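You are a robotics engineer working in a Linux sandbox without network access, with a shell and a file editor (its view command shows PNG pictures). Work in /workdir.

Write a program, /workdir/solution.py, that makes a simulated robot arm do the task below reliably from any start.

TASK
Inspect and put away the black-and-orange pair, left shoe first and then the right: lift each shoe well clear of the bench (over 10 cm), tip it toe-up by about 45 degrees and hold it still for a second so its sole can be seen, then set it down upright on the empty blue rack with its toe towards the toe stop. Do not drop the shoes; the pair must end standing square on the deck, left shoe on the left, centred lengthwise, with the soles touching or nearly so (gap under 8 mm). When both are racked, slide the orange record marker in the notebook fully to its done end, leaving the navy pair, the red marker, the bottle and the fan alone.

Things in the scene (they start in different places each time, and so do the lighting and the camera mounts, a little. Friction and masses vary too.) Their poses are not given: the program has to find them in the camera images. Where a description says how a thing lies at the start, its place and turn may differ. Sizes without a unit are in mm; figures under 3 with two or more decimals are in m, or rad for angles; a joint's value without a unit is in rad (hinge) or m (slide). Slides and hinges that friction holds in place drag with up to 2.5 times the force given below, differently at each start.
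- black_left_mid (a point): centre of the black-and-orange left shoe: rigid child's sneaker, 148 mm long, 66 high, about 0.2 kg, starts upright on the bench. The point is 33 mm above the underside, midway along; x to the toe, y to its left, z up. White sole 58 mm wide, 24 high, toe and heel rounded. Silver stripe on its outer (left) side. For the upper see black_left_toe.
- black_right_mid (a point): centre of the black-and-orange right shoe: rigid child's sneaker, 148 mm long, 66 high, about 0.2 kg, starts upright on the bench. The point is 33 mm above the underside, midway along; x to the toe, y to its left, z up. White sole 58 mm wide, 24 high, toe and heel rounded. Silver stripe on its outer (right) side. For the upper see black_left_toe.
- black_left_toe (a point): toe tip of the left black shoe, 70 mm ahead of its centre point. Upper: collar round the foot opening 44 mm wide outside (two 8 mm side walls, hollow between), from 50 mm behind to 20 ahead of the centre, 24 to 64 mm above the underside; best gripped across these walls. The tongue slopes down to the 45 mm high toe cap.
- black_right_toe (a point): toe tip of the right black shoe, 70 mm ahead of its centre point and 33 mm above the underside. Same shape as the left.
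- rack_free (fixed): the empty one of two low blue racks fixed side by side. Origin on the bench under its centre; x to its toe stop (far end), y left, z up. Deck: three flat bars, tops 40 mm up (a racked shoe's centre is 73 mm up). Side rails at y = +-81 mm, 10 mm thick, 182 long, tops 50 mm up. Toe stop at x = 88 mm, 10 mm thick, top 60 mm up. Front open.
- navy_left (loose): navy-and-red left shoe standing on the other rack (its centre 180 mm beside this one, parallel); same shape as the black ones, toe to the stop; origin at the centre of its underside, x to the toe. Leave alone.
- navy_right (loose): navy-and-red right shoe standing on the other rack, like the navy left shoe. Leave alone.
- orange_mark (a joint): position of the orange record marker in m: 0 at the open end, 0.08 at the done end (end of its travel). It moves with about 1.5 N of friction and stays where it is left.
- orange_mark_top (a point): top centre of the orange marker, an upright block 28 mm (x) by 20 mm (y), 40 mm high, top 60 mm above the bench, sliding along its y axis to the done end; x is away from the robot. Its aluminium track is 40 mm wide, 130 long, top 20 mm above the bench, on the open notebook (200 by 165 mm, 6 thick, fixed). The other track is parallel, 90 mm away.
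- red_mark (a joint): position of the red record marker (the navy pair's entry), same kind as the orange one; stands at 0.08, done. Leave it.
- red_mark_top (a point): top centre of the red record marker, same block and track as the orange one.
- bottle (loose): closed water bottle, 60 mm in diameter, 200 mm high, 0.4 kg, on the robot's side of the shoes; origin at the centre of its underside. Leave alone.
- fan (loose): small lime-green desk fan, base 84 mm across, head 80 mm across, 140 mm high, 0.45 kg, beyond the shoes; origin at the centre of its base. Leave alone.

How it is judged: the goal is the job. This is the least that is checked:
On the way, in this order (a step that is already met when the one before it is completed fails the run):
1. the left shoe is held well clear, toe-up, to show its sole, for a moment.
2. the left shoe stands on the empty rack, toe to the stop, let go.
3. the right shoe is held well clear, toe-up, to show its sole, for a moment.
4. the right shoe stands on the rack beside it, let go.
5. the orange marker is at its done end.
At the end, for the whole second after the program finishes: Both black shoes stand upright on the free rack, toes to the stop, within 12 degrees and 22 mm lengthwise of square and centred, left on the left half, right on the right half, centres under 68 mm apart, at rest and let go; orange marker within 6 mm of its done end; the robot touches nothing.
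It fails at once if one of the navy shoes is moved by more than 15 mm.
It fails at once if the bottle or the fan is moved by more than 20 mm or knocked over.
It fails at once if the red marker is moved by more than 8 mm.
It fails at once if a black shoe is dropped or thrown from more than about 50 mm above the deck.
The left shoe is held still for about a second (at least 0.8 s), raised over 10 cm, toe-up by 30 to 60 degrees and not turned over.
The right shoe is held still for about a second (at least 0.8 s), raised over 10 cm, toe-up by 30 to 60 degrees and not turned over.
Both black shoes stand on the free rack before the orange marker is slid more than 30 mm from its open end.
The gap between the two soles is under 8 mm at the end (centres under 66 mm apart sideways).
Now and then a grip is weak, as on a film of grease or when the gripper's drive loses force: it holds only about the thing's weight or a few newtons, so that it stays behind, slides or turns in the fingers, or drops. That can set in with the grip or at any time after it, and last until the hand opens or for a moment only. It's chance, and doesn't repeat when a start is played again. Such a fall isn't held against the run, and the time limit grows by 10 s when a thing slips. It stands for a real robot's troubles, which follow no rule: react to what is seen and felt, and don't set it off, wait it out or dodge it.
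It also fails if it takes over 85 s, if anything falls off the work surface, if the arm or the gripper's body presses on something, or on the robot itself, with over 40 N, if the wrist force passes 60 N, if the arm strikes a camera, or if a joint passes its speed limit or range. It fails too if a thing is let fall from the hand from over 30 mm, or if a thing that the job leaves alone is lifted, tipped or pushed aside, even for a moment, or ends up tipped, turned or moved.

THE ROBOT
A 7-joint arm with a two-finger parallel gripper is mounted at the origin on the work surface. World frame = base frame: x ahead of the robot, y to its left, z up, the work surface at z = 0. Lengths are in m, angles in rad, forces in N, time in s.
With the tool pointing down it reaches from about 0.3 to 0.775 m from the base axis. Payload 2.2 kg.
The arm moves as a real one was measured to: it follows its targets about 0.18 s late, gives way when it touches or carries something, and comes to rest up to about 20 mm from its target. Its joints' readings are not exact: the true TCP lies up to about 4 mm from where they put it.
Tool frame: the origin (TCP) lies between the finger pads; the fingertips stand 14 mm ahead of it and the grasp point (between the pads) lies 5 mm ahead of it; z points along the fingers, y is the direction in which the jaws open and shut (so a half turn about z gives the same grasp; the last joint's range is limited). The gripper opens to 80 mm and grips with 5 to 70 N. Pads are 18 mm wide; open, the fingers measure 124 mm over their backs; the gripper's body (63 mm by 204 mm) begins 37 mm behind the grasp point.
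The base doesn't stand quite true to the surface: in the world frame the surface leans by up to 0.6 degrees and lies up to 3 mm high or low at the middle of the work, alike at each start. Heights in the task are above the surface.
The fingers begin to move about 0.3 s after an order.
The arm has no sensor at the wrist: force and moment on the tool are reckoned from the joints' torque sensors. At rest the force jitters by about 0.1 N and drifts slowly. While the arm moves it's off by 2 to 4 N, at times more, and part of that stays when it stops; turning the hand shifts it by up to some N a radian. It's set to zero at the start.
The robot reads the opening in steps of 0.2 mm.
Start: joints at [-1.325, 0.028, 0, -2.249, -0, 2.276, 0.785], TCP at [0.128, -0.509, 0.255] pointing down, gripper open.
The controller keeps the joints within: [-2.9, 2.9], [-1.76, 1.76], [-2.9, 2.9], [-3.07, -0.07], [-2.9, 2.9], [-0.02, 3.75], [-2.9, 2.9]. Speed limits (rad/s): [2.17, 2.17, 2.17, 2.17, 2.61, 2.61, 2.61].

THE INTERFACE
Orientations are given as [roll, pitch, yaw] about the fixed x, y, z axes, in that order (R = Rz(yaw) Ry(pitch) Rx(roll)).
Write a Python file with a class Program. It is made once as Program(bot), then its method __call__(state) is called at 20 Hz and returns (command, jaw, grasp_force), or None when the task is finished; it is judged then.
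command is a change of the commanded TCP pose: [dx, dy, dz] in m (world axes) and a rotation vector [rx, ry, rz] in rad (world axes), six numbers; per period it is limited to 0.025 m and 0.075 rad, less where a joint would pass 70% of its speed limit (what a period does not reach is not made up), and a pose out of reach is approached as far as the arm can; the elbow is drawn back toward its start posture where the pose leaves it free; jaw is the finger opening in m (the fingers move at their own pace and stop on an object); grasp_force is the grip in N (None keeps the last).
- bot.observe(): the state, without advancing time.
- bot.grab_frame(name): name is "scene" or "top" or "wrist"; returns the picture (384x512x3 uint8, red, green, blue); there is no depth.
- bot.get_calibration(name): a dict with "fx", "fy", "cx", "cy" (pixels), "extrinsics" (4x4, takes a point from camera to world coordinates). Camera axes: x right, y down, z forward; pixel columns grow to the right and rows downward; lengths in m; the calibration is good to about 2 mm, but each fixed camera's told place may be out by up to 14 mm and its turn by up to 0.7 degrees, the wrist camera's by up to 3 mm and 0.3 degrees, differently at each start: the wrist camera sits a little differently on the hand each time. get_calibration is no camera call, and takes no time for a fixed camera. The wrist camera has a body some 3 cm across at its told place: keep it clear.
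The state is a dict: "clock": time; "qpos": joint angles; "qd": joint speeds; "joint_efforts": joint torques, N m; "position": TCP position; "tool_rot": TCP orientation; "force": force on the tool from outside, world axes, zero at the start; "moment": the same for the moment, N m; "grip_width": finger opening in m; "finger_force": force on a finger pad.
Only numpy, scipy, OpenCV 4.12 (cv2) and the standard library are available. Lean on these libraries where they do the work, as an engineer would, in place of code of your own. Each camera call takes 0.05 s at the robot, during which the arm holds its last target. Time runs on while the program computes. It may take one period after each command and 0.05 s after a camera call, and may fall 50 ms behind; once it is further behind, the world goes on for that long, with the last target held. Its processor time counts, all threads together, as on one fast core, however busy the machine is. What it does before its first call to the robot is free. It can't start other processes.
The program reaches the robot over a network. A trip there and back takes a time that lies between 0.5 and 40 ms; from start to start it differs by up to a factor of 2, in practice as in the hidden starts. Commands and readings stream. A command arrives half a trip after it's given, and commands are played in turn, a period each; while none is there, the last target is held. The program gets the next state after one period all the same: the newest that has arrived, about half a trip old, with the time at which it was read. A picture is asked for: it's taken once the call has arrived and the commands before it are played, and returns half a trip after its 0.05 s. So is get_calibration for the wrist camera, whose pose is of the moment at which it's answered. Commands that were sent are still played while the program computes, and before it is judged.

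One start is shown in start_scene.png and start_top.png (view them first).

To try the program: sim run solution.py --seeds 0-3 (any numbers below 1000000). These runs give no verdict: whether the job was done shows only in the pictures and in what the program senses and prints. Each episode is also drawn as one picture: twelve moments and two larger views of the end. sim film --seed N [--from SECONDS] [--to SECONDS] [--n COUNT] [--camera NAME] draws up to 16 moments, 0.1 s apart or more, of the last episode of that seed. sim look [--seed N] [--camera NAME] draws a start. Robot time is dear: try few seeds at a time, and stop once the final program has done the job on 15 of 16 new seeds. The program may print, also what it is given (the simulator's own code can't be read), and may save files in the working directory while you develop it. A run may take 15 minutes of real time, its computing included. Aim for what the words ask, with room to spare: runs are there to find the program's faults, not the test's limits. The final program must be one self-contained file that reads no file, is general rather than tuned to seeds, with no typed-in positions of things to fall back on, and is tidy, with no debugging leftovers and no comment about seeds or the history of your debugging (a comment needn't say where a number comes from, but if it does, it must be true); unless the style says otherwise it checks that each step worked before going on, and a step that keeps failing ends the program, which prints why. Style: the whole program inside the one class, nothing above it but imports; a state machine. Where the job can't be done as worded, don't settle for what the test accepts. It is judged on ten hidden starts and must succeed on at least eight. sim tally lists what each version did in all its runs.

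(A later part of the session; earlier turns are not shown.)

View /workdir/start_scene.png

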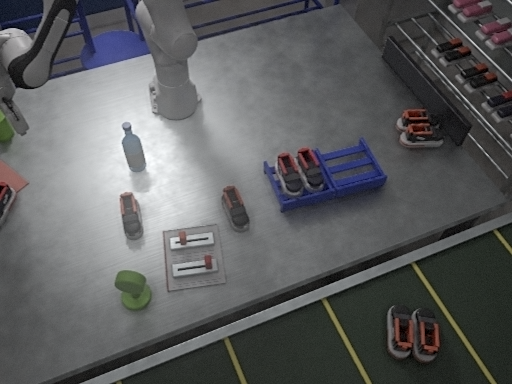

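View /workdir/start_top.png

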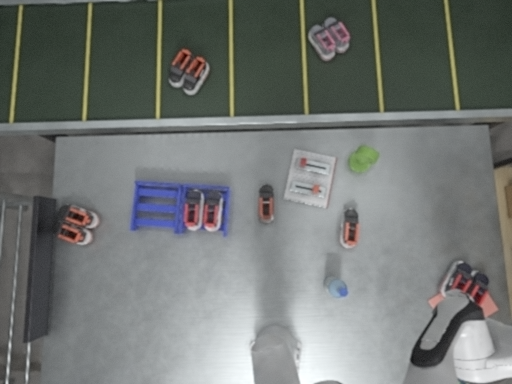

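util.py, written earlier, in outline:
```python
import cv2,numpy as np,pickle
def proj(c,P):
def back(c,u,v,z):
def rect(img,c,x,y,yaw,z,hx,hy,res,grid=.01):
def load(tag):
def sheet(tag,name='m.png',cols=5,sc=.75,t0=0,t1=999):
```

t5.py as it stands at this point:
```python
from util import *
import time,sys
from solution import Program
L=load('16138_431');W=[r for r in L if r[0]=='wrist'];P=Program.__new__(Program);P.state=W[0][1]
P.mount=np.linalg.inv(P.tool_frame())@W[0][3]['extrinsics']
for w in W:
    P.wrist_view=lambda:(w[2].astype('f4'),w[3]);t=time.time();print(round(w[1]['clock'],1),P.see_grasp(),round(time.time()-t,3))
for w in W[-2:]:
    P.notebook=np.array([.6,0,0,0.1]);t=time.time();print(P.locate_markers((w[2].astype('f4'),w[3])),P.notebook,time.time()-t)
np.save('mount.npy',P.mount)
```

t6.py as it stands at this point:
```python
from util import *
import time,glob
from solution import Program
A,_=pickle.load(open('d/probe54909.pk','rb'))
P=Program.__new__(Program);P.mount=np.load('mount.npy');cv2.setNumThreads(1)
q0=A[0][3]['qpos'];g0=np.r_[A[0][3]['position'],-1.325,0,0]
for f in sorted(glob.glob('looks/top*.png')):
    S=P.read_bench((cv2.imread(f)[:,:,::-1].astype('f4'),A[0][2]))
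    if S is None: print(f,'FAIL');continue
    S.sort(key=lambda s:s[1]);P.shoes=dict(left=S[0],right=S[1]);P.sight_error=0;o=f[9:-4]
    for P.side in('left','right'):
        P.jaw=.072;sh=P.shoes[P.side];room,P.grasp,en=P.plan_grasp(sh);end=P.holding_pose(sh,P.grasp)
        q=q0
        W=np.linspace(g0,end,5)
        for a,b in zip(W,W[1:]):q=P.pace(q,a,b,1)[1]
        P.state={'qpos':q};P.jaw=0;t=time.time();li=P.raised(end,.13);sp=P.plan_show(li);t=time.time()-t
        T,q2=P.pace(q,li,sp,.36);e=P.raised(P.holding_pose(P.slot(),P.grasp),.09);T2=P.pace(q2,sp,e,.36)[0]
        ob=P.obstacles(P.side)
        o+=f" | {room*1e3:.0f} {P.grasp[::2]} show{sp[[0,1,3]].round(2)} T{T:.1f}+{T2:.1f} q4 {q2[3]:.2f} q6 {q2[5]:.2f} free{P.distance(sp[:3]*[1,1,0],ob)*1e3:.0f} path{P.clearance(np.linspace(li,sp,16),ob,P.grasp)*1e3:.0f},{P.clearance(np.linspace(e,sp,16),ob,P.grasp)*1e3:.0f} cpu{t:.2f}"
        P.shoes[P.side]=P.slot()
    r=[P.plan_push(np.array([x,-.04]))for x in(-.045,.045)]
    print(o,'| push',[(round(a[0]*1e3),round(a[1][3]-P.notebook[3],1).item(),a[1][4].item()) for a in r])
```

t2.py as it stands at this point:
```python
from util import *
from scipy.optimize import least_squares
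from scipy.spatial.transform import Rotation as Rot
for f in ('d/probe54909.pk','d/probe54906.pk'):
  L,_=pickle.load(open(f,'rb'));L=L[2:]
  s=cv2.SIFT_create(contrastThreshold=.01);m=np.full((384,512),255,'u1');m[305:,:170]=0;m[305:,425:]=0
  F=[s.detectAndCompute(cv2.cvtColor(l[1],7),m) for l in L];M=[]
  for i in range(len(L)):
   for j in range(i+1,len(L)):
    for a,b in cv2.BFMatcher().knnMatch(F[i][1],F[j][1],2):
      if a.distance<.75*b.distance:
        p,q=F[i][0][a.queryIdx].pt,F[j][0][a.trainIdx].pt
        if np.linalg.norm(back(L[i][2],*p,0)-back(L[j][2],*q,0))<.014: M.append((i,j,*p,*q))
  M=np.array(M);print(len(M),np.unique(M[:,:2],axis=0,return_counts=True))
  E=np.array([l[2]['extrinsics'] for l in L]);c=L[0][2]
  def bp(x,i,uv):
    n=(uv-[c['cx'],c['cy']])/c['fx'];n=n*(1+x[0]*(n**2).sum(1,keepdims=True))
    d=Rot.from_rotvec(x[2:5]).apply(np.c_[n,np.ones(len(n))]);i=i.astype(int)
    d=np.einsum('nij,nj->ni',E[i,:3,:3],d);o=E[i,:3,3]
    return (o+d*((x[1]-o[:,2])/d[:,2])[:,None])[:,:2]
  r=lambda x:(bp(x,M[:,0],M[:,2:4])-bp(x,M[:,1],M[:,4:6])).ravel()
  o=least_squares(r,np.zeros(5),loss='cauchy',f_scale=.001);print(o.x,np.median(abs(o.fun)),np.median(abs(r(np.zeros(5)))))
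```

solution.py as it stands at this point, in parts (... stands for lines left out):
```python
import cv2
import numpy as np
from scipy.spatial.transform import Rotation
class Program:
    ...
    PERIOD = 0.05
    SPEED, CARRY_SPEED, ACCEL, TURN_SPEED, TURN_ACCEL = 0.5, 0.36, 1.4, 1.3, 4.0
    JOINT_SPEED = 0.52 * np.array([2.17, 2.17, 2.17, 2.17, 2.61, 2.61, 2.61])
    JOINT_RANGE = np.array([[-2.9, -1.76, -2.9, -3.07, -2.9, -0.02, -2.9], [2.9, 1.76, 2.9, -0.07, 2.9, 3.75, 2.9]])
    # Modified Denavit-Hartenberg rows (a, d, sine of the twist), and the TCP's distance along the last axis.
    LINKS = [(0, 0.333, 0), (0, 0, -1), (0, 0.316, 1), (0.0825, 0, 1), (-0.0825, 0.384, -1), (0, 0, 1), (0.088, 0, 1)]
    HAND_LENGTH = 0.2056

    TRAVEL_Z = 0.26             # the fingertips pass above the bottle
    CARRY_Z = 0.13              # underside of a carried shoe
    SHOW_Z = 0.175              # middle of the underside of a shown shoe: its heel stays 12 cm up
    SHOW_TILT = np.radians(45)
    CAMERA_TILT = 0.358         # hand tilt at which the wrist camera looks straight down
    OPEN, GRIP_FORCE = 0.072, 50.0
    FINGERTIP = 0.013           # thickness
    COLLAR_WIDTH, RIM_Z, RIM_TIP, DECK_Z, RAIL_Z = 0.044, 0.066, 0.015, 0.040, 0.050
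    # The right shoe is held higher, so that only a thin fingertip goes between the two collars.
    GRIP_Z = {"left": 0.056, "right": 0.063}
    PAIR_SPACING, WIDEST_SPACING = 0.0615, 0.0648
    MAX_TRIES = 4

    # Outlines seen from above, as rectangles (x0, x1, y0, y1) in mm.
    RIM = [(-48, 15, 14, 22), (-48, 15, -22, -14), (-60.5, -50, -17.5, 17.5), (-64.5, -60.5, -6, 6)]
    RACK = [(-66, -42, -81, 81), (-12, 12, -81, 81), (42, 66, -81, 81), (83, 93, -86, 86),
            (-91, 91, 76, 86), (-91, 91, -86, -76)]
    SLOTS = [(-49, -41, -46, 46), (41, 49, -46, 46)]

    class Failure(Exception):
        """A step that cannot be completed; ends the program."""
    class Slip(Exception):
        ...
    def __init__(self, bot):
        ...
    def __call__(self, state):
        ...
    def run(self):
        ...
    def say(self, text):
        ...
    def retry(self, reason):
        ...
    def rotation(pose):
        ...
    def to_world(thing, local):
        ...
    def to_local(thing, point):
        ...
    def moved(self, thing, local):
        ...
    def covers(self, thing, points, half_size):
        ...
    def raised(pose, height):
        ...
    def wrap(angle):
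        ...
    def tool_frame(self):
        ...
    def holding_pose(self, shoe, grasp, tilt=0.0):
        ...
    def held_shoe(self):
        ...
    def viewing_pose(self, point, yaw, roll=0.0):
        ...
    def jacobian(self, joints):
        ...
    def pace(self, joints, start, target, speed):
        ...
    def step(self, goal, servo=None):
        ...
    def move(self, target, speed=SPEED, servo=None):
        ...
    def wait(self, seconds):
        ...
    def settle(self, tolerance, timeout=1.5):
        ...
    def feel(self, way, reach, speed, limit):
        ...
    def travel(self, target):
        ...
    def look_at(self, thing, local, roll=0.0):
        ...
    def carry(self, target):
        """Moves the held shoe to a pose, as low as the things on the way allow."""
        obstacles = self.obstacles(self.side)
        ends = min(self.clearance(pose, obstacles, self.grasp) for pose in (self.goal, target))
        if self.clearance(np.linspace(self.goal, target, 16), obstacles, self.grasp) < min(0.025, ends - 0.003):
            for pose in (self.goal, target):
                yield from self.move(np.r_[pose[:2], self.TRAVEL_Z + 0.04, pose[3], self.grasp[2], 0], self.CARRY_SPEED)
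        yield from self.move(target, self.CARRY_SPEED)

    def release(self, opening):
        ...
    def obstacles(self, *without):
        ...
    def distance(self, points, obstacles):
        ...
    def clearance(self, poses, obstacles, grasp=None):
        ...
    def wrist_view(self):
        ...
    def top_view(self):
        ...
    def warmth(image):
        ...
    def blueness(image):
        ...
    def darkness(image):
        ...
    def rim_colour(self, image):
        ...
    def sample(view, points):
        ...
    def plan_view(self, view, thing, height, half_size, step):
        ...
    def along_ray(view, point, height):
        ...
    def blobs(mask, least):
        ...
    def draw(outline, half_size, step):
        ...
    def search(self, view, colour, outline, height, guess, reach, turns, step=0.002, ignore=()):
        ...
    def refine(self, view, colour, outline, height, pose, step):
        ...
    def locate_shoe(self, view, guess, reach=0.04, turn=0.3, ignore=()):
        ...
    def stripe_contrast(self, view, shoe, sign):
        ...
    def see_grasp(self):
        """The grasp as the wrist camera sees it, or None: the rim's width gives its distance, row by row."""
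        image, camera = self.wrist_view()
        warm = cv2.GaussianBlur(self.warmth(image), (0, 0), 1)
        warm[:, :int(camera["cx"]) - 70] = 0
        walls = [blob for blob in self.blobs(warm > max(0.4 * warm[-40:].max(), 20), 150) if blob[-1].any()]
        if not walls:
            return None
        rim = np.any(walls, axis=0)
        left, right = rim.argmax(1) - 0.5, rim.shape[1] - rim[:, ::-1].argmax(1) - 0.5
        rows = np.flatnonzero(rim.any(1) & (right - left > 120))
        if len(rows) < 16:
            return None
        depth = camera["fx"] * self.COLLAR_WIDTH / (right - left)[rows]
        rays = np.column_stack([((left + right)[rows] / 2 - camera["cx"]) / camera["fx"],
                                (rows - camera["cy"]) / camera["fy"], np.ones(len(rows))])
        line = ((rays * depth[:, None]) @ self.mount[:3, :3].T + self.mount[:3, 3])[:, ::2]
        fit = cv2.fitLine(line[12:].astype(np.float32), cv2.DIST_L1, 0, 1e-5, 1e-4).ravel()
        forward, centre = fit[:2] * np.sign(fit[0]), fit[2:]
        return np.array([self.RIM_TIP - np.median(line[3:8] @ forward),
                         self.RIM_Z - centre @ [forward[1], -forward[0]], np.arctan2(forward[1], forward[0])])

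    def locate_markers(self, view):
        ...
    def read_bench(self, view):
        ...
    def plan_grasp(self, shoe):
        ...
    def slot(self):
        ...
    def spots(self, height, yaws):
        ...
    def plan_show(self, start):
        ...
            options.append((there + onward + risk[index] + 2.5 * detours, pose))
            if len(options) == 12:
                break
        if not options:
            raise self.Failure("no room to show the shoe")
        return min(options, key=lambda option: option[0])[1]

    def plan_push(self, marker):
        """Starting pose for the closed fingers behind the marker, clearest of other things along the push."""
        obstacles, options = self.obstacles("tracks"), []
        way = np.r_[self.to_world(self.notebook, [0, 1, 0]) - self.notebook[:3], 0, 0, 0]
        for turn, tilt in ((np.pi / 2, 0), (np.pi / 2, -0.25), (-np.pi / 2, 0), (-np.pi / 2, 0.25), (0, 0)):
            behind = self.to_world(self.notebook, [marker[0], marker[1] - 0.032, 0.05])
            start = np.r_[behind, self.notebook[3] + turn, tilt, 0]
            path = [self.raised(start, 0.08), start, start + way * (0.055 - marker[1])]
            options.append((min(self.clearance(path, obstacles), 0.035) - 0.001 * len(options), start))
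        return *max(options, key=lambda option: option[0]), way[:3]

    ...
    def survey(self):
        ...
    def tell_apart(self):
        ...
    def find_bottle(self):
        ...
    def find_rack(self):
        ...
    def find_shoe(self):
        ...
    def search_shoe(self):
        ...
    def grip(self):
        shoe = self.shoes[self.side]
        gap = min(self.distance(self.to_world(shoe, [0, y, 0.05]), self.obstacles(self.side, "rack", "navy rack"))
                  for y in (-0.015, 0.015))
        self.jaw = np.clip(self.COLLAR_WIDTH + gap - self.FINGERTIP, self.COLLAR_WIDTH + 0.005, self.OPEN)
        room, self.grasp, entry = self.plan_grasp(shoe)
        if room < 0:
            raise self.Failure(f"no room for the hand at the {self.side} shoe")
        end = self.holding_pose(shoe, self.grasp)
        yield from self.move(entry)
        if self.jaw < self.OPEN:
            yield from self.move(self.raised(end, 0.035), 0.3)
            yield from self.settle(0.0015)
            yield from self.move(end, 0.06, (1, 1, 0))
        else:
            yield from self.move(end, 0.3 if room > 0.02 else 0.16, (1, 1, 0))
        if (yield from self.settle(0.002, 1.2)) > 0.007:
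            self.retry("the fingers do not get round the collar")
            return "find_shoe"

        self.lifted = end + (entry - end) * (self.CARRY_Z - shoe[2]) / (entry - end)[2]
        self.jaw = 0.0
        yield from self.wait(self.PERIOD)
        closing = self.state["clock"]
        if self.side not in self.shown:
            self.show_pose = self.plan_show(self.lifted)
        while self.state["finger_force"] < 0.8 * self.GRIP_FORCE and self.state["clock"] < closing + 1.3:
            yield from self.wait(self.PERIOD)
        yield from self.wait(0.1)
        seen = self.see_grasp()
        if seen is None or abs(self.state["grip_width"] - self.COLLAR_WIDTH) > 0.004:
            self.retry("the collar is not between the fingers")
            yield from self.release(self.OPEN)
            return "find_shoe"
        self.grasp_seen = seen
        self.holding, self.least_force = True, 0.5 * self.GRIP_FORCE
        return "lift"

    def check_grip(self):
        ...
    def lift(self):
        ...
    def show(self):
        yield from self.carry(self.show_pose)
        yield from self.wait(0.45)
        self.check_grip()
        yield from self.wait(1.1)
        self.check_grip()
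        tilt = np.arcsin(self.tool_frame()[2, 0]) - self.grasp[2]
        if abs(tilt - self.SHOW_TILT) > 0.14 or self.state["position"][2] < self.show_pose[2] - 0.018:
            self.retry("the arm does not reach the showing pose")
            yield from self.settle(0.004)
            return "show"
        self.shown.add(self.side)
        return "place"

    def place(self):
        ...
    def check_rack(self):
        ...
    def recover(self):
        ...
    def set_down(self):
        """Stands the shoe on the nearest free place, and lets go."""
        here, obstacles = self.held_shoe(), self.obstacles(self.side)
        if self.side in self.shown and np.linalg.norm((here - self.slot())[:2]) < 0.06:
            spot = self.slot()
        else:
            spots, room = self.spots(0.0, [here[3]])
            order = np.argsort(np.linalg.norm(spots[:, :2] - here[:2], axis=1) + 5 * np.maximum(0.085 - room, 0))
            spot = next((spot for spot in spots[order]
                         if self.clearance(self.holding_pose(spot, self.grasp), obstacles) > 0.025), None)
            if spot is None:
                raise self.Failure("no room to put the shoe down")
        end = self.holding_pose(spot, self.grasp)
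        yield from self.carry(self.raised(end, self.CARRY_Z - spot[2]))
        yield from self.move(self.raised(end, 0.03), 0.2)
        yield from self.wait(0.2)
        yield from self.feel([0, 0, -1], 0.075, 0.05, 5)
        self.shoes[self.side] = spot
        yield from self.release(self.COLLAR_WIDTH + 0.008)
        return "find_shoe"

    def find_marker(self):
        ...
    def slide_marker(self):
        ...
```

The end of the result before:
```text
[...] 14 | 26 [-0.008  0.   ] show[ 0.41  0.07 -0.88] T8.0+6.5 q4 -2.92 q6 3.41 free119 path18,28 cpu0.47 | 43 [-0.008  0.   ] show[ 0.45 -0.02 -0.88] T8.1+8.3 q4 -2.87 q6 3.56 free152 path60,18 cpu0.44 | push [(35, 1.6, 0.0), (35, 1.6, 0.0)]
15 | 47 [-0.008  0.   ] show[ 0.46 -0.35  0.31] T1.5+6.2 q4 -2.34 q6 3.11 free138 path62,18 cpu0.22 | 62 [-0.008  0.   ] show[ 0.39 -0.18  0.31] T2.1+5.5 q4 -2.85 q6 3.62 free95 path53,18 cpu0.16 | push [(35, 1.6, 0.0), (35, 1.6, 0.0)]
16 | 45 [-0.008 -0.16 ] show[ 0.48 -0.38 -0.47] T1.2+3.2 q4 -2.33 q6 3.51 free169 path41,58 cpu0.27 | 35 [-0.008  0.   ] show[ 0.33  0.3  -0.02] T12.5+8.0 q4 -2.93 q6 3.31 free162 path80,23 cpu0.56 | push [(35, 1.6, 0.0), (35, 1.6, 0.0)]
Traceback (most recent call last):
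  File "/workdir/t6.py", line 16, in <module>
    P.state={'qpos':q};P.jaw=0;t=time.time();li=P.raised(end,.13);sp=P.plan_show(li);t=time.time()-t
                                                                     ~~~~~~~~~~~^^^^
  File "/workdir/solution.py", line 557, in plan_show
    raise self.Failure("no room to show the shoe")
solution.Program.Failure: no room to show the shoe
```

```bash
cd /workdir; cat > t7.py <<'E'
from util import *
from solution import Program
P=Program.__new__(Program)
L=load('16138_431');S=[r for r in L if r[0]=='st' and r[3] is not None]
q0=S[0][1]['qpos'];lim=.7*.05*np.array([2.17]*4+[2.61]*3)
for lam in(1e-5,1e-4,1e-3,2.5e-3):
  for k in(0,.005,.01,.02,.05):
    q=q0.copy();E=[]
    for i,r in enumerate(S[:-5]):
        J=P.jacobian(q);Jp=J.T@np.linalg.inv(J@J.T+lam*np.eye(6));d=Jp@r[3][0]+(np.eye(7)-np.linalg.pinv(J)@J)@(q0-q)*k
        q=q+d/max(1,np.abs(d/lim).max());E.append(q-S[i+5][1]['qpos'])
    print(lam,k,np.sqrt(np.mean(np.square(E),0)))
W=[r for r in L if r[0]=='wrist'];o=[]
for j in(4,6,13):
    im=W[j][2];w=cv2.GaussianBlur(P.warmth(im.astype('f4')),(0,0),1);m=w>max(.4*w[-40:].max(),20)
    im=im[:,:,::-1].copy();im[cv2.morphologyEx(np.uint8(m),4,np.ones((2,2)))>0]=(0,255,0);o.append(cv2.resize(im[260:,150:],None,fx=3,fy=3))
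cv2.imwrite('m.png',np.vstack(o))
E
python3 t7.py
```

View /workdir/m.png

```text
1e-05 0 [1.1367 0.3748 1.1093 0.2663 0.6207 0.2294 0.3489]
1e-05 0.005 [0.7336 0.2988 0.7442 0.2902 0.3837 0.1621 0.3197]
1e-05 0.01 [0.8569 0.4613 0.8493 0.2698 0.5348 0.1723 0.3921]
1e-05 0.02 [0.8469 0.4623 0.851  0.2609 0.5379 0.1992 0.3647]
1e-05 0.05 [0.4829 0.5683 0.7732 0.5461 1.1128 1.1135 1.2818]
0.0001 0 [1.1492 0.4429 1.1402 0.2013 0.4609 0.1877 0.2975]
0.0001 0.005 [1.0664 0.4674 1.0919 0.2714 0.439  0.1892 0.3146]
0.0001 0.01 [1.0524 0.6926 1.081  0.2653 0.6498 0.2121 0.4348]
0.0001 0.02 [0.8389 0.4601 0.8471 0.2585 0.5352 0.2001 0.3556]
0.0001 0.05 [0.4551 0.603  0.7934 0.6127 1.095  1.1751 1.2814]
0.001 0 [0.6662 0.2257 0.5579 0.2185 0.4632 0.1984 0.2342]
0.001 0.005 [0.8109 0.4165 0.813  0.2462 0.576  0.2566 0.493 ]
0.001 0.01 [0.8058 0.4573 0.8307 0.2064 0.6005 0.2293 0.4376]
0.001 0.02 [0.7919 0.4635 0.8185 0.2102 0.6002 0.2355 0.4436]
0.001 0.05 [0.4462 0.5041 0.7487 0.3474 1.1149 1.015  1.1483]
0.0025 0 [1.7128 0.5495 1.643  0.3438 0.9257 0.5587 0.6696]
0.0025 0.005 [0.7235 0.4354 0.8329 0.3286 0.3784 0.1131 0.3111]
0.0025 0.01 [0.728  0.4507 0.7959 0.2133 0.5086 0.1662 0.4768]
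0.0025 0.02 [0.7215 0.4333 0.8178 0.2544 0.465  0.1262 0.4028]
0.0025 0.05 [0.3785 0.2101 0.4765 0.2301 0.4312 0.163  0.5286]
```

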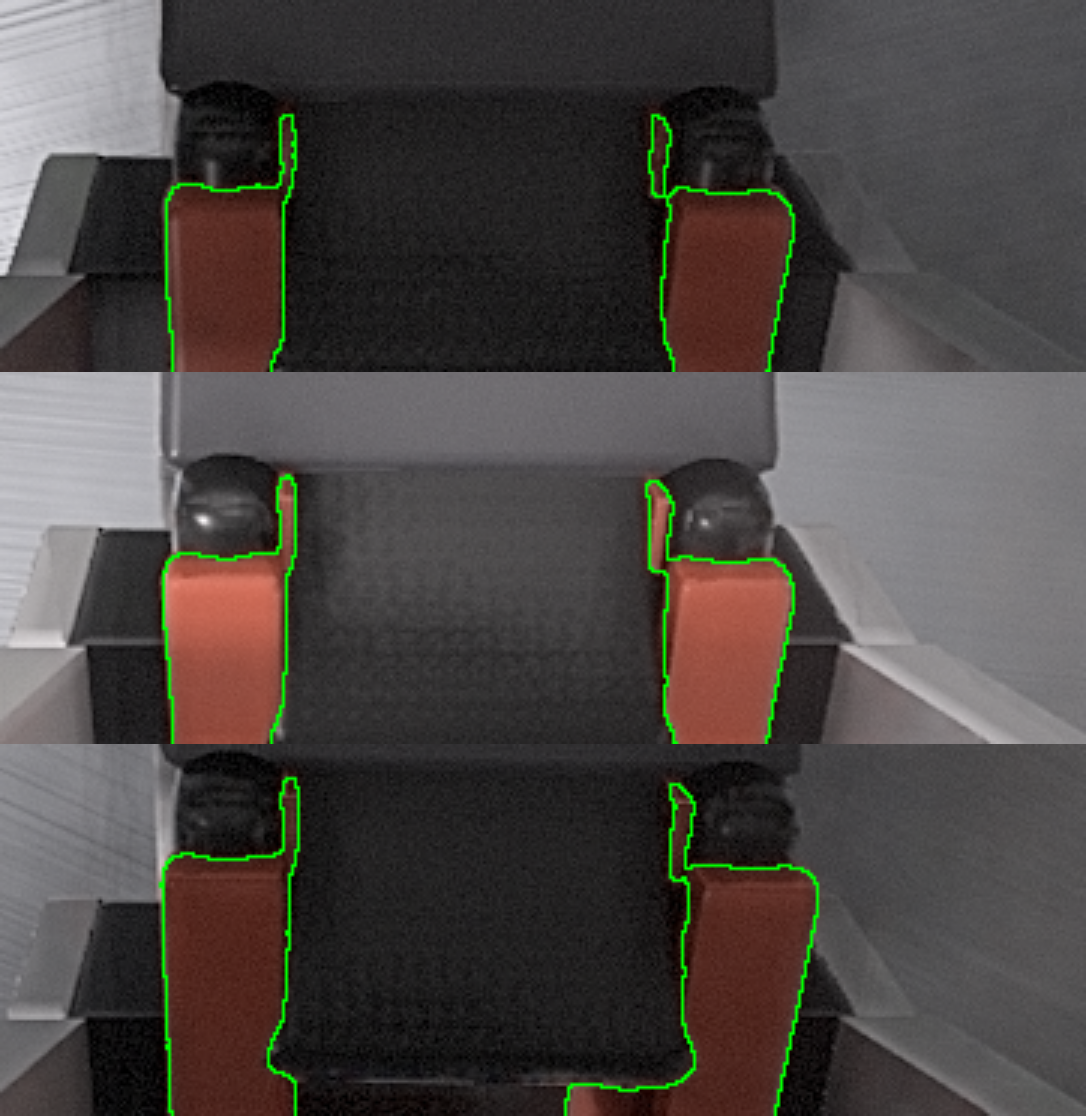

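```bash
cd /workdir; cat > t7.py <<'E'
from util import *
from solution import Program
P=Program.__new__(Program)
L=load('16138_431');S=[r for r in L if r[0]=='st' and r[3] is not None]
q0=S[0][1]['qpos'];lim=.7*.05*np.array([2.17]*4+[2.61]*3)
for t0,t1 in((0,8.9),(13,16.4),(17.3,22),(34.6,37.8),(38.8,43)):
 I=[i for i,r in enumerate(S) if t0<=r[1]['clock']<=t1];print(t0,t1,S[I[-1]][1]['qpos'])
 for lam in(1e-4,2.5e-3):
  for k in(0,.01,.03,.1):
    q=S[I[0]][1]['qpos'].copy();E=[]
    for i in I:
        J=P.jacobian(q);Jp=J.T@np.linalg.inv(J@J.T+lam*np.eye(6));d=Jp@S[i][3][0]+(np.eye(7)-np.linalg.pinv(J)@J)@(q0-q)*k
        q=q+d/max(1,np.abs(d/lim).max());E.append(q-S[i+5][1]['qpos'])
    print('  ',lam,k,np.sqrt(np.mean(np.square(E),0)).round(2))
E
python3 t7.py
```

```text
0 8.9 [-0.2904  0.0762 -0.4155 -2.3042  0.3225  2.6824  0.1333]
   0.0001 0 [0.16 0.05 0.2  0.05 0.14 0.05 0.09]
   0.0001 0.01 [0.21 0.05 0.25 0.04 0.16 0.05 0.1 ]
   0.0001 0.03 [0.26 0.05 0.3  0.05 0.18 0.05 0.12]
   0.0001 0.1 [0.32 0.05 0.36 0.04 0.2  0.05 0.13]
   0.0025 0 [0.14 0.05 0.16 0.05 0.16 0.06 0.1 ]
   0.0025 0.01 [0.2  0.05 0.23 0.05 0.19 0.06 0.12]
   0.0025 0.03 [0.26 0.05 0.29 0.05 0.22 0.06 0.15]
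   0.0025 0.1 [0.33 0.05 0.36 0.05 0.24 0.06 0.16]
13 16.4 [-0.7861  0.1176  0.1595 -2.3581  1.2344  2.7351 -1.0234]
   0.0001 0 [0.03 0.04 0.03 0.03 0.03 0.03 0.03]
   0.0001 0.01 [0.1  0.04 0.11 0.04 0.04 0.04 0.02]
   0.0001 0.03 [0.24 0.03 0.25 0.04 0.08 0.06 0.04]
   0.0001 0.1 [0.34 0.03 0.35 0.04 0.13 0.06 0.08]
   0.0025 0 [0.03 0.03 0.03 0.02 0.02 0.03 0.02]
   0.0025 0.01 [0.11 0.02 0.13 0.02 0.04 0.05 0.03]
   0.0025 0.03 [0.27 0.02 0.28 0.03 0.09 0.07 0.06]
   0.0025 0.1 [0.4  0.04 0.42 0.03 0.15 0.09 0.09]
17.3 22 [ 0.1601  0.4815  0.2412 -2.0344 -0.1862  2.4957  1.2468]
   0.0001 0 [0.19 0.02 0.17 0.04 0.17 0.02 0.13]
   0.0001 0.01 [0.2  0.02 0.18 0.04 0.18 0.02 0.13]
   0.0001 0.03 [0.21 0.02 0.18 0.04 0.17 0.02 0.13]
   0.0001 0.1 [0.21 0.01 0.19 0.05 0.15 0.02 0.11]
   0.0025 0 [0.15 0.05 0.14 0.16 0.11 0.11 0.1 ]
   0.0025 0.01 [0.22 0.06 0.21 0.16 0.14 0.08 0.13]
   0.0025 0.03 [0.25 0.07 0.26 0.16 0.13 0.05 0.13]
   0.0025 0.1 [0.24 0.08 0.27 0.15 0.11 0.03 0.13]
34.6 37.8 [ 0.2259 -0.4383 -0.7487 -2.8815  1.0086  2.6692 -1.2903]
   0.0001 0 [0.13 0.07 0.15 0.03 0.1  0.08 0.05]
   0.0001 0.01 [0.06 0.03 0.08 0.02 0.06 0.02 0.05]
   0.0001 0.03 [0.3  0.06 0.33 0.02 0.15 0.07 0.1 ]
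   0.0001 0.1 [0.51 0.06 0.53 0.02 0.22 0.11 0.15]
   0.0025 0 [0.09 0.09 0.1  0.04 0.11 0.06 0.07]
   0.0025 0.01 [0.09 0.02 0.11 0.02 0.05 0.03 0.03]
   0.0025 0.03 [0.32 0.05 0.35 0.02 0.14 0.08 0.09]
   0.0025 0.1 [0.53 0.07 0.57 0.03 0.22 0.11 0.13]
38.8 43 [ 0.2285  0.3484  0.0221 -2.2678 -0.0647  2.6872  0.968 ]
   0.0001 0 [0.05 0.01 0.04 0.02 0.08 0.05 0.09]
   0.0001 0.01 [0.14 0.02 0.13 0.02 0.17 0.04 0.16]
   0.0001 0.03 [0.3  0.03 0.29 0.02 0.27 0.04 0.23]
   0.0001 0.1 [0.49 0.03 0.47 0.04 0.34 0.06 0.26]
   0.0025 0 [0.49 0.23 0.4  0.1  0.36 0.06 0.13]
   0.0025 0.01 [0.29 0.19 0.23 0.06 0.14 0.09 0.03]
   0.0025 0.03 [0.09 0.14 0.1  0.02 0.17 0.13 0.18]
   0.0025 0.1 [0.53 0.07 0.5  0.15 0.27 0.11 0.2 ]
```

```bash
cd /workdir; python3 - <<'E'
s=open('solution.py').read()
def rep(a,b):
    global s
    assert s.count(a)==1,a
    s=s.replace(a,b)
i=s.index('    def spots');j=s.index('    def plan_push')
s=s[:i]+'''    def spots(self):
        """Points all over the bench within easy reach, and how much free bench lies around each."""
        x, y = (axis.ravel() for axis in np.meshgrid(np.arange(0.2, 0.68, 0.02), np.arange(-0.42, 0.5, 0.02)))
        points = np.column_stack([x, y, 0 * x])[np.abs(np.hypot(x, y) - 0.52) < 0.16]
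        return points, self.distance(points, self.obstacles(self.side) + [(self.notebook, 0.1, 0.083, 0, 0.006)])

    def plan_show(self, start):
        """Level and tipped hand poses over open bench, on the way to the rack, that the arm takes easily."""
        obstacles = self.obstacles(self.side)
        end = self.raised(self.holding_pose(self.slot(), self.grasp), self.CARRY_Z - self.DECK_Z)
        points, room = self.spots()
        risk = 30 * np.maximum(0.13 - room, 0)
        options = []
        # Tipping across the arm's plane keeps the wrist away from its straight, singular pose.
        for turn in (-0.85, 0.85, 1.25):
            spots = np.column_stack([points[:, :2], np.full(len(points), self.SHOW_Z),
                                     np.arctan2(points[:, 1], points[:, 0]) + turn])
            cost = risk + sum(np.maximum(np.linalg.norm(spots[:, :2] - pose[:2], axis=1) / self.CARRY_SPEED,
                                         np.abs(spots[:, 3] - pose[3]) / self.TURN_SPEED) for pose in (start, end)) * 1.6
            wanted = len(options) + 4
            for index in np.argsort(cost)[:120:3]:
                tipped = self.holding_pose(spots[index], self.grasp, self.SHOW_TILT)
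                level = np.r_[tipped[:4], self.grasp[2], 0]
                if self.clearance(np.linspace(level, tipped, 3), obstacles, self.grasp) < 0.035:
                    continue
                _, joints = self.pace(self.state["qpos"], start, level, self.CARRY_SPEED)
                tipping, joints = self.pace(joints, level, tipped, self.CARRY_SPEED)
                if (joints < self.JOINT_RANGE[0] + 0.12).any() or (joints > self.JOINT_RANGE[1] - 0.12).any():
                    continue
                detours = sum(self.clearance(np.linspace(level, other, 12)[:-1], obstacles, self.grasp) < 0.025
                              for other in (start, end))
                options.append((cost[index] + 2 * tipping + 2.5 * detours, level, tipped))
                if len(options) == wanted:
                    break
        if not options:
            raise self.Failure("no room to show the shoe")
        return min(options, key=lambda option: option[0])[1:]

'''+s[j:]
rep('''            spots, room = self.spots(0.0, [here[3]])
''','''            points, room = self.spots()
            spots = np.column_stack([points, np.full(len(points), here[3])])
''')
rep("self.show_pose = self.plan_show","self.show_poses = self.plan_show")
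rep('''        yield from self.carry(self.show_pose)
''','''        level, tipped = self.show_poses
        yield from self.carry(level)
        self.check_grip()
        yield from self.move(tipped)
''')
rep("< self.show_pose[2] -","< tipped[2] -")
rep('''            yield from self.settle(0.004)
            return "show"
        self.shown.add(self.side)
''','''            return "show"
        self.shown.add(self.side)
        yield from self.move(level)
        self.check_grip()
''')
rep('''        walls = [blob for blob in self.blobs(warm > max(0.4 * warm[-40:].max(), 20), 150) if blob[-1].any()]
''','''        mask = cv2.morphologyEx(np.uint8(warm > max(0.35 * warm[-40:].max(), 16)), cv2.MORPH_OPEN, np.ones((1, 17)))
        walls = [blob for blob in self.blobs(mask, 150) if blob[-1].any()]
''')
rep("RIM = [(-48, 15, 14, 22), (-48, 15, -22, -14), (-60.5, -50, -17.5, 17.5), (-64.5, -60.5, -6, 6)]",
    "RIM = [(-47, 15, 13.7, 21.7), (-47, 15, -21.7, -13.7), (-59.5, -49, -17.3, 17.3), (-63.5, -59.5, -6, 6)]")
open('solution.py','w').write(s)
t=open('t6.py').read()
t=t.replace("sp=P.plan_show(li)","sp,tp=P.plan_show(li)").replace("T2=P.pace(q2,sp,e,.36)[0]","T2=P.pace(q2,sp,e,.36)[0];T3,q2=P.pace(q2,sp,tp,.36)").replace("+{T2:.1f} q4 {q2[3]:.2f}","+{T3:.1f}+{T2:.1f} q7 {q2[6]:.1f}")
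open('t6.py','w').write(t)
E
python3 t5.py | grep -v None; python3 t6.py
```

```text
13.3 [-0.0057  0.053  -0.0087] 0.004
14.1 [-0.0051  0.053   0.0115] 0.003
16.4 [-0.0063  0.0537 -0.0401] 0.003
17.6 [-0.0062  0.0537 -0.0399] 0.003
20.1 [-0.0059  0.0537 -0.0349] 0.003
24.3 [-0.0055  0.0533 -0.0123] 0.003
25.1 [-0.0055  0.0544 -0.0494] 0.003
34.9 [-0.0126  0.0521 -0.0087] 0.003
35.6 [-0.0125  0.0524 -0.017 ] 0.003
37.8 [-0.0125  0.0516 -0.0031] 0.003
39.0 [-0.0125  0.0516  0.0006] 0.003
40.7 [-0.0125  0.0521 -0.0157] 0.003
44.9 [-0.0119  0.0518 -0.0029] 0.003
45.7 [-0.0179  0.0363 -0.0166] 0.003
[[ 0.0464 -0.0251  0.04  ]
 [-0.0464  0.04    0.04  ]] [ 0.6037 -0.0114  0.     -0.056 ] 0.14513134956359863
[[ 0.0468  0.0404  0.04  ]
 [-0.0468  0.04    0.04  ]] [ 0.603  -0.0124  0.     -0.068 ] 0.15945649147033691
10 | 57 [-0.008  0.   ] show[ 0.51 -0.27  0.83] T0.6+1.2+2.7 q7 -0.9 q6 2.73 free152 path69,65 cpu0.39 | 22 [-0.008  0.   ] show[ 0.51 -0.22  0.93] T0.7+1.3+2.2 q7 -1.0 q6 2.74 free151 path48,28 cpu0.51 | push [(35, 1.6, 0.0), (35, 1.6, 0.0)]
11 | 26 [-0.008  0.   ] show[ 0.48 -0.28  0.39] T0.8+1.4+2.5 q7 -0.4 q6 3.23 free138 path35,57 cpu0.42 | 16 [-0.002  0.   ] show[ 0.46 -0.28  0.37] T1.3+1.5+2.2 q7 -0.5 q6 3.22 free170 path30,28 cpu0.41 | push [(35, 1.6, 0.0), (35, 1.6, 0.0)]
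12 | 24 [-0.008  0.   ] show[ 0.48 -0.31  0.33] T1.0+1.3+3.6 q7 -0.4 q6 3.19 free134 path54,24 cpu0.44 | 44 [-0.008  0.   ] show[ 0.52 -0.19  0.57] T0.7+1.4+2.7 q7 -0.4 q6 3.21 free142 path68,22 cpu0.60 | push [(35, 1.6, 0.0), (33, -1.6, 0.0)]
13 | 38 [-0.008  0.   ] show[ 0.52 -0.39  0.25] T0.7+1.1+2.8 q7 -0.5 q6 3.09 free174 path57,65 cpu0.48 | 48 [-0.008  0.   ] show[ 0.41 -0.06  0.8 ] T1.1+1.7+1.6 q7 -0.4 q6 3.38 free153 path89,28 cpu0.47 | push [(28, 0.0, 0.0), (20, 1.6, -0.25)]
14 | 26 [-0.008  0.   ] show[0.42 0.02 0.99] T1.7+1.3+2.0 q7 -0.3 q6 3.38 free105 path28,28 cpu0.44 | 43 [-0.008  0.   ] show[ 0.41 -0.02  0.9 ] T1.6+1.3+2.0 q7 -0.3 q6 3.38 free135 path66,24 cpu0.35 | push [(35, 1.6, 0.0), (35, 1.6, 0.0)]
15 | 48 [-0.008  0.   ] show[ 0.42 -0.06  1.2 ] T1.1+1.8+2.7 q7 -1.0 q6 2.87 free100 path65,25 cpu0.38 | 62 [-0.008  0.   ] show[ 0.42 -0.09  1.16] T0.9+1.8+2.7 q7 -1.1 q6 2.86 free182 path107,23 cpu0.35 | push [(35, 1.6, 0.0), (35, 1.6, 0.0)]
16 | 44 [-0.008 -0.16 ] show[ 0.46 -0.39  0.2 ] T0.6+1.2+2.7 q7 -0.4 q6 3.09 free164 path39,42 cpu0.32 | 35 [-0.008  0.   ] show[ 0.39 -0.06  0.8 ] T1.2+2.1+1.5 q7 -0.5 q6 3.40 free145 path84,28 cpu0.57 | push [(35, 1.6, 0.0), (35, 1.6, 0.0)]
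17 | 26 [-0.008  0.   ] show[ 0.5  -0.41  0.21] T0.7+1.1+3.6 q7 -0.4 q6 3.09 free177 path46,24 cpu0.39 | 35 [-0.008  0.   ] show[ 0.39 -0.04  0.85] T1.7+1.2+2.0 q7 -0.3 q6 3.41 free188 path100,25 cpu0.40 | push [(35, 1.6, 0.0), (9, 0.0, 0.0)]
18 | 26 [-0.008  0.   ] show[ 0.5  -0.3   0.37] T1.3+1.2+3.2 q7 -0.3 q6 3.18 free137 path60,24 cpu0.38 | 80 [-0.008  0.   ] show[ 0.41 -0.04  0.85] T1.1+1.8+2.1 q7 -0.5 q6 3.37 free192 path96,23 cpu0.36 | push [(35, 1.6, 0.0), (35, 1.6, 0.0)]
19 | 37 [-0.008  0.   ] show[ 0.49 -0.33  0.73] T0.6+1.2+3.0 q7 -1.0 q6 2.72 free154 path44,25 cpu0.50 | -12 [-0.016  0.   ] show[ 0.47 -0.34  0.3 ] T1.2+1.3+2.7 q7 -0.4 q6 3.15 free178 path21,22 cpu0.40 | push [(35, 1.6, 0.0), (35, 1.6, 0.0)]
20 | 13 [-0.008  0.16 ] show[ 0.33 -0.02  0.91] T2.0+1.1+5.5 q7 -0.1 q6 3.46 free98 path25,27 cpu0.38 | 21 [-0.008  0.   ] show[ 0.49 -0.28  0.4 ] T1.9+1.1+2.8 q7 -0.3 q6 3.16 free177 path38,22 cpu0.40 | push [(35, 1.6, 0.0), (35, 1.6, 0.0)]
21 | 26 [-0.008  0.   ] show[ 0.39 -0.    1.35] T1.7+1.8+2.6 q7 -0.9 q6 2.88 free89 path45,27 cpu0.41 | 25 [-0.008  0.   ] show[0.37 0.02 1.  ] T2.6+1.0+2.2 q7 -0.3 q6 3.40 free157 path49,24 cpu0.45 | push [(35, 1.6, 0.0), (35, 1.6, 0.0)]
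22 | 70 [-0.008  0.   ] show[ 0.4  -0.33  0.22] T0.8+1.8+3.3 q7 -0.5 q6 3.27 free120 path66,24 cpu0.44 | 38 [-0.008  0.   ] show[ 0.49 -0.02  0.89] T0.4+1.6+1.8 q7 -0.4 q6 3.31 free145 path86,24 cpu0.43 | push [(32, 1.6, -0.25), (32, 1.6, -0.25)]
23 | 48 [-0.008  0.   ] show[0.39 0.04 1.45] T1.4+2.0+2.6 q7 -1.0 q6 2.89 free95 path41,26 cpu0.49 | 50 [-0.008  0.   ] show[0.45 0.04 1.02] T1.0+1.5+2.0 q7 -0.3 q6 3.33 free176 path103,23 cpu0.42 | push [(34, 1.6, -0.25), (34, 1.6, -0.25)]
24 | 46 [-0.008  0.   ] show[ 0.38 -0.4   0.51] T1.0+1.3+3.1 q7 -1.0 q6 2.75 free152 path68,36 cpu0.45 | 50 [-0.008  0.   ] show[ 0.61 -0.02  0.88] T1.7+1.0+1.6 q7 -0.0 q6 3.11 free120 path113,28 cpu0.43 | push [(34, 1.6, -0.25), (10, 0.0, 0.0)]
25 | 45 [-0.008  0.   ] show[ 0.51 -0.29  0.8 ] T1.3+1.1+3.2 q7 -0.9 q6 2.71 free138 path62,24 cpu0.40 | 23 [-0.008  0.   ] show[0.3  0.23 1.6 ] T1.5+1.0+2.0 q7 -0.2 q6 3.45 free142 path34,28 cpu0.52 | push [(35, 1.6, 0.0), (35, 1.6, 0.0)]
26 | 21 [-0.008  0.   ] show[ 0.49 -0.31  0.76] T0.5+1.2+2.2 q7 -1.0 q6 2.73 free162 path58,65 cpu0.41 | 35 [-0.008  0.   ] show[ 0.48 -0.31  0.76] T1.3+1.3+2.0 q7 -1.1 q6 2.69 free160 path56,28 cpu0.48 | push [(35, 1.6, 0.0), (34, 1.6, -0.25)]
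27 | 27 [-0.008  0.   ] show[0.37 0.14 1.29] T2.0+1.0+1.6 q7 -0.2 q6 3.44 free94 path48,51 cpu0.41 | 52 [-0.008  0.   ] show[0.38 0.06 1.09] T1.0+1.8+1.7 q7 -0.5 q6 3.41 free148 path75,27 cpu0.52 | push [(35, 1.6, 0.0), (33, -1.6, 0.0)]
28 | 20 [-0.002  0.   ] show[ 0.41 -0.38  0.56] T0.8+1.3+3.5 q7 -1.0 q6 2.74 free155 path48,8 cpu0.44 | 0 [-0.008  0.   ] show[0.63 0.   0.91] T1.9+1.0+1.9 q7 -0.0 q6 3.05 free119 path65,25 cpu0.50 | push [(32, 1.6, -0.25), (14, 1.6, -0.25)]
29 | 37 [-0.008 -0.16 ] show[ 0.47 -0.33  0.71] T0.4+1.2+2.8 q7 -0.9 q6 2.76 free148 path63,65 cpu0.22 | 82 [-0.008  0.   ] show[0.62 0.13 1.12] T1.9+1.0+1.7 q7 0.0 q6 3.06 free125 path92,28 cpu0.52 | push [(35, 1.6, 0.0), (35, 1.6, 0.0)]
30 | 64 [-0.008  0.   ] show[ 0.52 -0.24  0.48] T0.4+1.4+3.3 q7 -0.4 q6 3.20 free120 path69,24 cpu0.41 | 44 [-0.008 -0.16 ] show[ 0.4  -0.05  1.25] T0.7+2.3+2.3 q7 -1.1 q6 2.94 free109 path40,23 cpu0.46 | push [(35, 1.6, 0.0), (35, 1.6, 0.0)]
31 | 10 [-0.002  0.   ] show[ 0.47 -0.27  0.8 ] T0.5+1.4+2.5 q7 -1.1 q6 2.76 free160 path29,65 cpu0.51 | 70 [-0.008  0.   ] show[ 0.46 -0.22  0.47] T1.0+1.8+2.1 q7 -0.5 q6 3.26 free126 path41,28 cpu0.55 | push [(35, 1.6, 0.0), (35, 1.6, 0.0)]
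32 | 26 [-0.008  0.   ] show[ 0.52 -0.33  0.33] T1.0+1.2+3.2 q7 -0.4 q6 3.13 free143 path56,24 cpu0.44 | 38 [-0.008  0.   ] show[ 0.48 -0.22  0.48] T1.4+1.3+2.4 q7 -0.3 q6 3.24 free110 path45,23 cpu0.42 | push [(31, 0.0, 0.0), (35, 1.6, 0.0)]
33 | 27 [-0.008  0.   ] show[ 0.5  -0.35  0.29] T1.1+1.2+3.0 q7 -0.4 q6 3.14 free159 path63,25 cpu0.40 | 26 [-0.008  0.   ] show[ 0.52 -0.24  0.48] T1.3+1.2+2.3 q7 -0.3 q6 3.18 free139 path46,23 cpu0.44 | push [(31, 0.0, 0.0), (35, 1.6, 0.0)]
34 | 74 [-0.008  0.   ] show[ 0.46 -0.37  0.65] T0.6+1.1+2.2 q7 -1.0 q6 2.70 free164 path84,60 cpu0.26 | 34 [-0.008 -0.16 ] show[ 0.53 -0.29 -1.41] T1.7+1.4+1.7 q7 2.7 q6 2.96 free126 path32,28 cpu0.41 | push [(30, -1.6, 0.25), (27, 1.6, -0.25)]
35 | 65 [-0.008  0.   ] show[0.6  0.06 1.01] T1.9+1.0+2.0 q7 -0.1 q6 3.17 free115 path68,27 cpu0.47 | 26 [-0.008  0.   ] show[0.62 0.1  1.07] T1.0+1.0+1.9 q7 -0.1 q6 3.11 free132 path93,25 cpu0.46 | push [(35, 1.6, 0.0), (25, 0.0, 0.0)]
36 | 9 [-0.016  0.   ] show[ 0.46 -0.28  0.8 ] T0.6+1.3+2.5 q7 -1.0 q6 2.77 free146 path42,50 cpu0.41 | 3 [-0.016  0.   ] show[0.41 0.01 0.99] T1.7+1.2+1.6 q7 -0.3 q6 3.36 free166 path30,28 cpu0.46 | push [(35, 1.6, 0.0), (35, 1.6, 0.0)]
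37 | 26 [-0.008  0.   ] show[ 0.49 -0.35  0.7 ] T1.4+1.1+2.5 q7 -0.9 q6 2.69 free182 path59,65 cpu0.43 | 51 [-0.008  0.   ] show[ 0.4  -0.05  1.25] T0.5+2.1+1.8 q7 -1.4 q6 2.86 free135 path67,28 cpu0.42 | push [(28, 0.0, 0.0), (20, 1.6, -0.25)]
38 | 31 [-0.008  0.   ] show[ 0.49 -0.35  0.7 ] T0.5+1.1+2.9 q7 -1.0 q6 2.69 free165 path47,25 cpu0.38 | 37 [-0.008  0.   ] show[ 0.49 -0.28  0.4 ] T1.7+1.1+2.3 q7 -0.3 q6 3.17 free131 path44,23 cpu0.54 | push [(31, 0.0, 0.0), (35, 1.6, 0.0)]
39 | 51 [-0.008  0.   ] show[0.4  0.02 0.99] T2.3+1.4+1.8 q7 -0.3 q6 3.41 free88 path0,65 cpu0.43 | 3 [-0.008  0.   ] show[0.41 0.02 0.99] T1.6+1.5+1.7 q7 -0.4 q6 3.36 free177 path30,28 cpu0.40 | push [(35, 1.6, 0.0), (35, 1.6, 0.0)]
```

```bash
cd /workdir; sed -i 's/for turn in (-0.85, 0.85, 1.25):/for turn in (-0.85, 1.15, 1.5):/; s/CARRY_Z = 0.13 /CARRY_Z = 0.135/; s/self.grasp) < 0.025$/self.grasp) < 0.02/; s/< min(0.025, ends - 0.003)/< min(0.02, ends - 0.003)/; s/if (joints < self.JOINT_RANGE\[0\] + 0.12).any() or (joints > self.JOINT_RANGE\[1\] - 0.12).any():/if (joints < self.JOINT_RANGE[0] + 0.12).any() or (joints > self.JOINT_RANGE[1] - 0.12).any():/; s/cost\[index\] + 2 \* tipping + 2.5 \* detours,/cost[index] + 2 * tipping + 2.5 * detours + 2 * (joints[5] > 2.95),/' solution.py
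cat > t8.py <<'E'
from util import *
from solution import Program
A,_=pickle.load(open('d/probe54909.pk','rb'))
P=Program.__new__(Program);P.mount=np.load('mount.npy')
for n in(11,19,20,28,31,36,39,17,24):
    S=P.read_bench((cv2.imread(f'looks/top{n}.png')[:,:,::-1].astype('f4'),A[0][2]))
    S.sort(key=lambda s:s[1]);P.shoes=dict(left=S[0],right=S[1]);P.jaw=.072
    names='bottle cap fan tracks navyp navyr rack'.split()
    for P.side in('left','right'):
        sh=P.shoes[P.side];room,g,en=P.plan_grasp(sh)
        if room<.017:print(n,P.side,g,{k:(round(1e3*P.clearance(np.linspace(en,P.holding_pose(sh,g),6),[o])),P.to_local(sh,o[0])[:2].round(3)) for k,o in zip(names,P.obstacles()) if P.clearance(np.linspace(en,P.holding_pose(sh,g),6),[o])<.02})
    print(n,'fan',P.to_local(P.notebook,P.fan))
E
python3 t8.py
```

```text
11 right [-0.002  0.063  0.   ] {'bottle': (18, array([-0.08 , -0.112])), 'cap': (16, array([-0.08 , -0.112]))}
11 fan [ 0.0632 -0.2814  0.    ]
19 right [-0.016  0.063  0.   ] {'bottle': (-12, array([-0.035, -0.115])), 'cap': (1, array([-0.035, -0.115]))}
19 fan [ 0.0705 -0.2334  0.    ]
20 left [-0.008  0.056  0.16 ] {'fan': (13, array([0.117, 0.071]))}
20 fan [ 0.1344 -0.2013  0.    ]
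28 right [-0.008  0.063  0.   ] {'navyp': (0, array([-0.063,  0.148]))}
28 fan [ 0.2065 -0.0505  0.    ]
31 left [-0.002  0.056  0.   ] {'bottle': (10, array([-0.069,  0.121])), 'cap': (15, array([-0.069,  0.121]))}
31 fan [ 0.0315 -0.2552  0.    ]
36 left [-0.016  0.056  0.   ] {'fan': (9, array([ 0.069, -0.117]))}
36 right [-0.016  0.063  0.   ] {'bottle': (3, array([-0.029, -0.13 ])), 'cap': (16, array([-0.029, -0.13 ]))}
36 fan [ 0.0218 -0.2724  0.    ]
39 right [-0.008  0.063  0.   ] {'bottle': (3, array([-0.01 , -0.118])), 'cap': (16, array([-0.01 , -0.118]))}
39 fan [ 0.1233 -0.3     0.    ]
17 fan [ 0.1538 -0.1349  0.    ]
24 fan [ 0.1932 -0.1038  0.    ]
```

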